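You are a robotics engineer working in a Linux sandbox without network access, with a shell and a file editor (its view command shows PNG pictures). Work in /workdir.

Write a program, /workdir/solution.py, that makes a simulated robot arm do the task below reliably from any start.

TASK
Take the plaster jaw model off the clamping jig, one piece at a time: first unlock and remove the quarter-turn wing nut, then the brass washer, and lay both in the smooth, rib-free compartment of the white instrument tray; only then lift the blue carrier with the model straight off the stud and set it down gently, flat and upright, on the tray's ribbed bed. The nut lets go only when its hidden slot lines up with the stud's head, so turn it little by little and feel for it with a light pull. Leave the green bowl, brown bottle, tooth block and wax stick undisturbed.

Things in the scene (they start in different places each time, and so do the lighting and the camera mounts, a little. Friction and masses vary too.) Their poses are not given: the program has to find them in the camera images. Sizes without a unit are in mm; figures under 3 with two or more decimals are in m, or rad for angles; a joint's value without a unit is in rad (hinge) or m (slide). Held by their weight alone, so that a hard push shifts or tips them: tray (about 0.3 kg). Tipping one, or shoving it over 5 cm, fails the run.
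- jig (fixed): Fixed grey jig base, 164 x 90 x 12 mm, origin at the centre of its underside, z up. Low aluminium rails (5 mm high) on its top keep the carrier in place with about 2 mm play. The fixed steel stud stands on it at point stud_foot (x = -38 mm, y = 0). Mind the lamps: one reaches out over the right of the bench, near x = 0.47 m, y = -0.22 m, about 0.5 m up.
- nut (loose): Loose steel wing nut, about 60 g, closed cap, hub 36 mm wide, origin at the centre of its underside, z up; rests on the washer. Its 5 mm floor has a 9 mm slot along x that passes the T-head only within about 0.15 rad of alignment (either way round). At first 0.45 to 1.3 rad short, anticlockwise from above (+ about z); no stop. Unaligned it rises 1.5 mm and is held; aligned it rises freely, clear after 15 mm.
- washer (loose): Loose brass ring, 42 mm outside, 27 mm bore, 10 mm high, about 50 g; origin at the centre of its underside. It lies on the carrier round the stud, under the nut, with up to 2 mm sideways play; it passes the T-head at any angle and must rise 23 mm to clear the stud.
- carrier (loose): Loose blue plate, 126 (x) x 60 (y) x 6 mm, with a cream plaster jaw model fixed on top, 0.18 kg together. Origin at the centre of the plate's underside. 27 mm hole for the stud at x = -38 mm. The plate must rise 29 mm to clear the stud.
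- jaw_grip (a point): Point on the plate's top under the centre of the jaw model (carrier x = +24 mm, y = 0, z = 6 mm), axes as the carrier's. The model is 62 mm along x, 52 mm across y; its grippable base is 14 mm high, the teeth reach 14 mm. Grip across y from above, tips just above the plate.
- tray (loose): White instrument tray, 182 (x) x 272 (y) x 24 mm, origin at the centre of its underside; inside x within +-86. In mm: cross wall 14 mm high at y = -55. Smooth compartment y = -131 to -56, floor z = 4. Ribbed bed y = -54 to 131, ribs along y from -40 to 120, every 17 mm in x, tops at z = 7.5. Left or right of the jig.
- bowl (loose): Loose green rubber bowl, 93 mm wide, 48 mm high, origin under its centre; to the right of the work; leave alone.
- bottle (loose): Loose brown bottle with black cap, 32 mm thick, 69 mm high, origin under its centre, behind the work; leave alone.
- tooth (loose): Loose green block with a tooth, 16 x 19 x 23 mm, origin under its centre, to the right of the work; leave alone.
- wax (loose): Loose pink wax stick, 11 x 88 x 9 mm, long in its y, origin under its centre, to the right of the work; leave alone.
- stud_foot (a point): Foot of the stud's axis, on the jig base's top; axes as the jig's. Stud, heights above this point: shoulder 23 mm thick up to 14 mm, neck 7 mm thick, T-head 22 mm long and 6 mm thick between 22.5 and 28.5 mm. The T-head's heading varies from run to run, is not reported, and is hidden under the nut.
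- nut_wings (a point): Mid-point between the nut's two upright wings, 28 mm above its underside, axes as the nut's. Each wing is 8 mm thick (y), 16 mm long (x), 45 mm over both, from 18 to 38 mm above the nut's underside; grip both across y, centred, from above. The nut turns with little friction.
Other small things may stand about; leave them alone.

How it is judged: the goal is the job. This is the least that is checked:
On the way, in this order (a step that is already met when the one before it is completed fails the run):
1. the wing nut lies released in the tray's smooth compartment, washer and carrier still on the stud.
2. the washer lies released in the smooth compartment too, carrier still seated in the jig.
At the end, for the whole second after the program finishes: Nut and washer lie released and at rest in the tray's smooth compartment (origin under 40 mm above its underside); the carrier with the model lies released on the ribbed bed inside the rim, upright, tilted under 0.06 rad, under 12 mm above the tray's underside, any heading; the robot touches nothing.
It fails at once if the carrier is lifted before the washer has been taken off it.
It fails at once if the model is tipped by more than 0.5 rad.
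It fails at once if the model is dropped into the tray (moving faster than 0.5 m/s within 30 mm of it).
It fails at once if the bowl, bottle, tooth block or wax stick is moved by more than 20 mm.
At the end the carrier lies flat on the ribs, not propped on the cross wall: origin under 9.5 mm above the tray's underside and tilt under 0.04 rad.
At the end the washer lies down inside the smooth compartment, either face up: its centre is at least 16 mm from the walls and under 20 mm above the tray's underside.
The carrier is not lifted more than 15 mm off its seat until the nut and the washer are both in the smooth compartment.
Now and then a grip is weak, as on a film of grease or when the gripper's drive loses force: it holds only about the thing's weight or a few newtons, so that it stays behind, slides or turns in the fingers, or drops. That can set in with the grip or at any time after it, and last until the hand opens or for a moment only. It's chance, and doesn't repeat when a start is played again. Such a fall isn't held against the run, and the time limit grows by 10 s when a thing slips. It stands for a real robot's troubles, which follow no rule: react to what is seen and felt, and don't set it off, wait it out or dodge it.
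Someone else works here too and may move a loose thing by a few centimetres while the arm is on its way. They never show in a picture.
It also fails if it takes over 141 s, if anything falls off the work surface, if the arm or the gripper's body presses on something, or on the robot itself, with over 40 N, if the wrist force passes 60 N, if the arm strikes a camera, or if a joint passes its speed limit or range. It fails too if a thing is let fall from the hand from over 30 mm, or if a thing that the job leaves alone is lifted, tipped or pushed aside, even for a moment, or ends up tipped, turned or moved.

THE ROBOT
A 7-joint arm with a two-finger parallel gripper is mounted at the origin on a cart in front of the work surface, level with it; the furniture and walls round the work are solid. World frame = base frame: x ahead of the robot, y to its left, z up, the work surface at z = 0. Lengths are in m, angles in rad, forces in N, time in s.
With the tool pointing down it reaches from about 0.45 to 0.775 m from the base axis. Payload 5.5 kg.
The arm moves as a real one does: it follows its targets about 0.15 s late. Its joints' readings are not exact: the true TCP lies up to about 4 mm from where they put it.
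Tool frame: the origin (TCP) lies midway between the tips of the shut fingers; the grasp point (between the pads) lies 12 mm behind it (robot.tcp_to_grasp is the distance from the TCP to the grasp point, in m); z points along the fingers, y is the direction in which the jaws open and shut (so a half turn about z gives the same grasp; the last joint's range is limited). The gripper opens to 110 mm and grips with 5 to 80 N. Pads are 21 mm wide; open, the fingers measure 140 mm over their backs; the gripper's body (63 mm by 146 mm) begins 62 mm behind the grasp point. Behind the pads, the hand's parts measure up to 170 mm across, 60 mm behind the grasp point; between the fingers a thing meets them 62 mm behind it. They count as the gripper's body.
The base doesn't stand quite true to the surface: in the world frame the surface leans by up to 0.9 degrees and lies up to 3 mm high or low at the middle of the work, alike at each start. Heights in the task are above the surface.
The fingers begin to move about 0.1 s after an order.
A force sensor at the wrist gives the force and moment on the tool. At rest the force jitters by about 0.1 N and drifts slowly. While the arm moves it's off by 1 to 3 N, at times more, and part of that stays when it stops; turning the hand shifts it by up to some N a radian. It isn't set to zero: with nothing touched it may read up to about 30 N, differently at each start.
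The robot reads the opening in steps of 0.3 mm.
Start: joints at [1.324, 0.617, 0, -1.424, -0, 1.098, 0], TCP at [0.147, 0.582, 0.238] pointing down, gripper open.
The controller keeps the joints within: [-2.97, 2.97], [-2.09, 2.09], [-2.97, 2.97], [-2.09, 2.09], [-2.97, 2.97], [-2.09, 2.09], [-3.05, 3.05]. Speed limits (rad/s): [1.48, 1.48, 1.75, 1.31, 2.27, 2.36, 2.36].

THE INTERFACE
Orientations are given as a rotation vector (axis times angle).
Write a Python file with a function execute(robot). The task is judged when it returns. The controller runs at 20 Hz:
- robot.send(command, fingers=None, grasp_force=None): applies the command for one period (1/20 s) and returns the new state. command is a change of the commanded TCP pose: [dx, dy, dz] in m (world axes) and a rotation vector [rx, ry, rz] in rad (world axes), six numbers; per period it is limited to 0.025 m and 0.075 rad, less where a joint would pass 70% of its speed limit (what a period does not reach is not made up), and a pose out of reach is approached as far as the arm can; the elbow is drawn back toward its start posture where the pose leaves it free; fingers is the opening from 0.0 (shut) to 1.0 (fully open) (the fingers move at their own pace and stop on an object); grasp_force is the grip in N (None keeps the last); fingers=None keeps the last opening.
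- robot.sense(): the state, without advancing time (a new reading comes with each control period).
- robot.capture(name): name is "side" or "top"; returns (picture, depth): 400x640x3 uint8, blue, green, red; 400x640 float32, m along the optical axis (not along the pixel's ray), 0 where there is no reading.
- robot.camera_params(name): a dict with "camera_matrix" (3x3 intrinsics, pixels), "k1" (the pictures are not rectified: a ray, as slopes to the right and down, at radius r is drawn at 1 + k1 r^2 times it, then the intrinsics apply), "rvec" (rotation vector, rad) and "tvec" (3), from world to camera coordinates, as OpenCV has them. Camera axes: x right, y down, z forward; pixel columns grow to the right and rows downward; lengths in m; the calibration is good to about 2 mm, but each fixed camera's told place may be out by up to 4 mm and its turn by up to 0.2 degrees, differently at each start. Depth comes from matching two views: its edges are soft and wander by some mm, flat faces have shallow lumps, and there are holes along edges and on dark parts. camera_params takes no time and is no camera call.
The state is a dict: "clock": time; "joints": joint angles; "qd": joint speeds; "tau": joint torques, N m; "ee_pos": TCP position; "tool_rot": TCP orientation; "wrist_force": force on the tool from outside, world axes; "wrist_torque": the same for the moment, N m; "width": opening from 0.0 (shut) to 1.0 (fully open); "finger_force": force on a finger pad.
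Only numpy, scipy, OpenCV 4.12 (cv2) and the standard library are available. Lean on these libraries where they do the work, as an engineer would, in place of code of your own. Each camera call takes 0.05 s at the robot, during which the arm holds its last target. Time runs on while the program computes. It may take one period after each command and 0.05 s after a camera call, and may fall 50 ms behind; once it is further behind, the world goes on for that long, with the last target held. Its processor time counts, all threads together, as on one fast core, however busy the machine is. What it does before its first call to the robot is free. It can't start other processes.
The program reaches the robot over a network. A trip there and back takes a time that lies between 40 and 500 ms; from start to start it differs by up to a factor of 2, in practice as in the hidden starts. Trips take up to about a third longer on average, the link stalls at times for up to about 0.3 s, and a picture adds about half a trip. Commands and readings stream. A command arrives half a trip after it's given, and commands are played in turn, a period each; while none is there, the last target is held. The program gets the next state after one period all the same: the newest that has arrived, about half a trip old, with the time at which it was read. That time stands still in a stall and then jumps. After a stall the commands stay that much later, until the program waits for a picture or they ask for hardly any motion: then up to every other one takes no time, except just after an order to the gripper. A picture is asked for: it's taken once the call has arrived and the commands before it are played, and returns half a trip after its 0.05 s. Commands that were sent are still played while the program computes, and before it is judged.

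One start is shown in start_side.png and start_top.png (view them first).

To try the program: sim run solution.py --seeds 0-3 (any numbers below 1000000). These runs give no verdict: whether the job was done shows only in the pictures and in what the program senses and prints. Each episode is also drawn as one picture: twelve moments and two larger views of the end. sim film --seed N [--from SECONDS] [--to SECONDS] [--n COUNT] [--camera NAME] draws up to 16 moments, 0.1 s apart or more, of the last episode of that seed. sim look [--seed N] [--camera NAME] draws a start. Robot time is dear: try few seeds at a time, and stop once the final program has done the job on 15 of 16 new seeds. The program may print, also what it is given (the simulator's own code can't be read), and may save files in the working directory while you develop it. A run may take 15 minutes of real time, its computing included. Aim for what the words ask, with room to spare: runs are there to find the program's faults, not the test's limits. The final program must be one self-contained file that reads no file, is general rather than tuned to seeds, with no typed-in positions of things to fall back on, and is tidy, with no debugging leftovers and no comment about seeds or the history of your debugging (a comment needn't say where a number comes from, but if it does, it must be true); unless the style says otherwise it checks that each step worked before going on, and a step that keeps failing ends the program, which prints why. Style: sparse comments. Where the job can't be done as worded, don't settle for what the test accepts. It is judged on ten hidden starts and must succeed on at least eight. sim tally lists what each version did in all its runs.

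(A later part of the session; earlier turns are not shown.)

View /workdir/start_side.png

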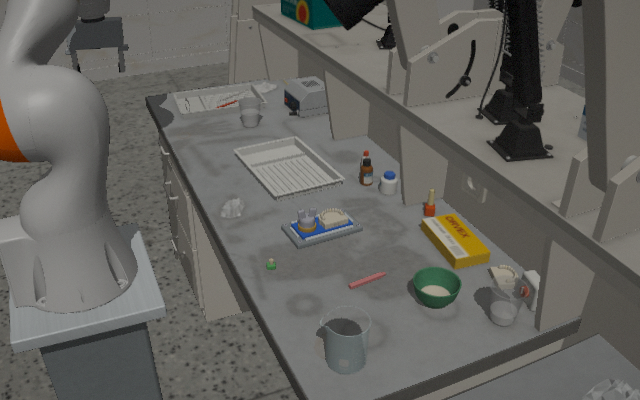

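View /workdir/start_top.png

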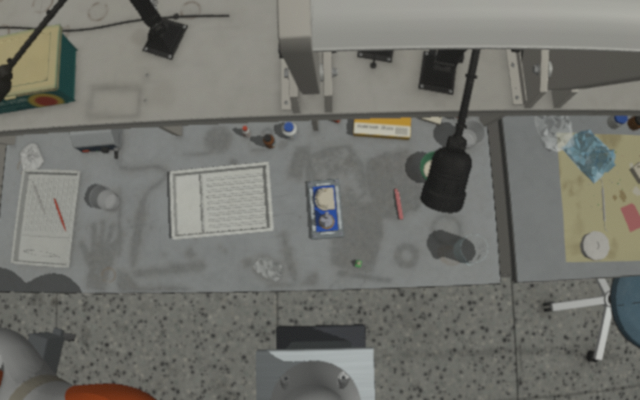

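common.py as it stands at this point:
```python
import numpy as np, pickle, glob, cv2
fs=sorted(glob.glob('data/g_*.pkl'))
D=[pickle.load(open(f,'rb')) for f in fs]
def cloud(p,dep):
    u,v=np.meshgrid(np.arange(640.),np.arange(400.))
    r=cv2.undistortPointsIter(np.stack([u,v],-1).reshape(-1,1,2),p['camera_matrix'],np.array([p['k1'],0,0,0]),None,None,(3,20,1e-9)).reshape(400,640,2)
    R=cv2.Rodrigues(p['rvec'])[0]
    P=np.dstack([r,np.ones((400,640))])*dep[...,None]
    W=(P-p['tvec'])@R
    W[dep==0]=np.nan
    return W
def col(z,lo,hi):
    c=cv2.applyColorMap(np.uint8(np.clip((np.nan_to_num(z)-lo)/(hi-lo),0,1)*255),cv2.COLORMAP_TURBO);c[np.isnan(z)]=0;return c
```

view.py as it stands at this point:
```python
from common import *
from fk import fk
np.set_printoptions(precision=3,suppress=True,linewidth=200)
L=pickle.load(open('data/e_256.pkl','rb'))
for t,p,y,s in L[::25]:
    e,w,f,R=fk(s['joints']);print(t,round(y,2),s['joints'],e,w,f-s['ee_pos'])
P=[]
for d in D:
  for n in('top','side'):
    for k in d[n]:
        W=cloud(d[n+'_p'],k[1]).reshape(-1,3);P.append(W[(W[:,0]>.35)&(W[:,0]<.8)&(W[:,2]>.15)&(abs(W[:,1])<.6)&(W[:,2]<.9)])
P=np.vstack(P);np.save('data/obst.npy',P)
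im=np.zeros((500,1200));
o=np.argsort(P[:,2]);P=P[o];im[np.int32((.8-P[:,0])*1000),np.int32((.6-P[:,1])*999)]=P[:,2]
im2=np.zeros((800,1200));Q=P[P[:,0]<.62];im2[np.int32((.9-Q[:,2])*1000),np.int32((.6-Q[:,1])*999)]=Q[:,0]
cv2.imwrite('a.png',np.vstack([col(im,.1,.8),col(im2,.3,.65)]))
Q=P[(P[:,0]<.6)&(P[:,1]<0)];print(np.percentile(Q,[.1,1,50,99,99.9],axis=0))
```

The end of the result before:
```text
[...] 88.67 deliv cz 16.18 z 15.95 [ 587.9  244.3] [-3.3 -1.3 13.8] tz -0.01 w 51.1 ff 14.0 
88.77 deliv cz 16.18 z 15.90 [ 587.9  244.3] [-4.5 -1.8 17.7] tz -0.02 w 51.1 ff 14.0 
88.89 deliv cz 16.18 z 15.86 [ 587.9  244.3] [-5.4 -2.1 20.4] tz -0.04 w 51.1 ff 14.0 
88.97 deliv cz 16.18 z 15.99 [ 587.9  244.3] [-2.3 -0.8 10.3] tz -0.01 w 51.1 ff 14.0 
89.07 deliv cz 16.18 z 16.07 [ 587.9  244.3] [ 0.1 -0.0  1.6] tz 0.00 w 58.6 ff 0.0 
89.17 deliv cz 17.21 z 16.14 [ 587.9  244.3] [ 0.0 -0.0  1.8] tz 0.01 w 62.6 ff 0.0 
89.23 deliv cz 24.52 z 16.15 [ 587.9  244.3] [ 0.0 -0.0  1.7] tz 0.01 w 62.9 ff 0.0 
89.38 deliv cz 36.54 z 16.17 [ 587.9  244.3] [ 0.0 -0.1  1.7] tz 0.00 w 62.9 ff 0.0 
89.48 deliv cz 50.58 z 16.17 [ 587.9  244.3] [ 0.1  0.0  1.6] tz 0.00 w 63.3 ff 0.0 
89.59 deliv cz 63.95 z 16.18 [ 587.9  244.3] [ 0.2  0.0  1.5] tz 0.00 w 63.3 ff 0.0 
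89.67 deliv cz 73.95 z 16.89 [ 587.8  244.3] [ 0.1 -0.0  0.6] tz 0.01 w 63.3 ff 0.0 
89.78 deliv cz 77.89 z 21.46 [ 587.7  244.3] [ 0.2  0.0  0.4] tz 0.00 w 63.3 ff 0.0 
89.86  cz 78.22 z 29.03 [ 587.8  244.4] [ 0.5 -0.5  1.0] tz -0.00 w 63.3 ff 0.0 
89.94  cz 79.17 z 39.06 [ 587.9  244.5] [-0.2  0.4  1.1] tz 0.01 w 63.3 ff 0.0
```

```bash
cd /workdir; cat > view.py <<'E'
from common import *
np.set_printoptions(precision=3,suppress=True,linewidth=200)
for k in('27167','34553'):
  R=pickle.load(open('data/r_%s.pkl'%k,'rb'))
  for n,t,tag,p in R['pics'][2:]:
    s=min((l[3] for l in R['log']),key=lambda s:abs(s['clock']-t-.3));e=s['ee_pos']
    W=cloud(R['cam'][n],p[1]).reshape(-1,3);Q=W[(abs(W[:,1]-e[1])<.1)&(W[:,0]<.685)&(W[:,0]>e[0]-.1)]-e
    print(n,e,[(z,round(float(np.percentile(q[:,0],99)),3)) for z in(.1,.2,.24,.27,.3,.33) for q in [Q[abs(Q[:,2]-z)<.015]] if len(q)>30])
P=np.load('data/obst.npy')
for y in(-.1,0,.1,.2,.3,.4):
    Q=P[(abs(P[:,1]-y)<.03)];print(y,[(z,round(float(np.percentile(q[:,0],2)),3)) for z in(.17,.2,.23,.26,.29,.32,.4,.5) for q in [Q[abs(Q[:,2]-z)<.015]] if len(q)>100])
E
python3 view.py
```

```text
side [0.51  0.359 0.083] [(0.1, 0.03), (0.2, 0.035), (0.24, 0.063), (0.27, 0.077), (0.3, 0.071), (0.33, 0.055)]
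top [ 0.521 -0.037  0.106] [(0.3, 0.064), (0.33, 0.054)]
side [0.58  0.362 0.056] [(0.1, 0.068), (0.2, 0.038), (0.24, 0.065), (0.27, 0.077), (0.3, 0.076), (0.33, 0.043)]
top [ 0.576 -0.054  0.106] [(0.3, 0.065), (0.33, 0.05)]
side [0.587 0.241 0.072] [(0.1, 0.023), (0.2, 0.04), (0.24, 0.066), (0.27, 0.062), (0.3, 0.073), (0.33, 0.055)]
top [0.581 0.056 0.096] [(0.33, 0.056)]
side [0.502 0.07  0.086] [(0.1, 0.02), (0.2, 0.046), (0.24, 0.053), (0.27, 0.063), (0.3, 0.048), (0.33, 0.039)]
top [0.508 0.243 0.102] [(0.3, 0.073), (0.33, 0.061)]
side [0.572 0.068 0.059] [(0.1, 0.066), (0.2, 0.043), (0.24, 0.072), (0.27, 0.078), (0.3, 0.076), (0.33, 0.044)]
top [0.564 0.259 0.102] [(0.3, 0.061), (0.33, 0.048)]
side [ 0.572 -0.053  0.076] [(0.1, 0.058), (0.2, 0.025), (0.24, 0.102), (0.27, 0.063), (0.3, 0.041), (0.33, 0.059)]
top [0.566 0.189 0.097] [(0.3, 0.068), (0.33, 0.052)]
-0.1 [(0.2, 0.719), (0.23, 0.706), (0.26, 0.703), (0.29, 0.708), (0.32, 0.722), (0.4, 0.751)]
0 [(0.17, 0.732), (0.2, 0.723), (0.23, 0.708), (0.26, 0.703), (0.29, 0.706), (0.32, 0.71), (0.4, 0.706), (0.5, 0.674)]
0.1 [(0.2, 0.716), (0.23, 0.706), (0.26, 0.702), (0.29, 0.707)]
0.2 [(0.2, 0.717), (0.23, 0.706), (0.26, 0.702), (0.29, 0.709)]
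0.3 [(0.2, 0.718), (0.23, 0.705), (0.26, 0.703), (0.29, 0.708)]
0.4 [(0.17, 0.73), (0.2, 0.717), (0.23, 0.706), (0.26, 0.703), (0.29, 0.707)]
```

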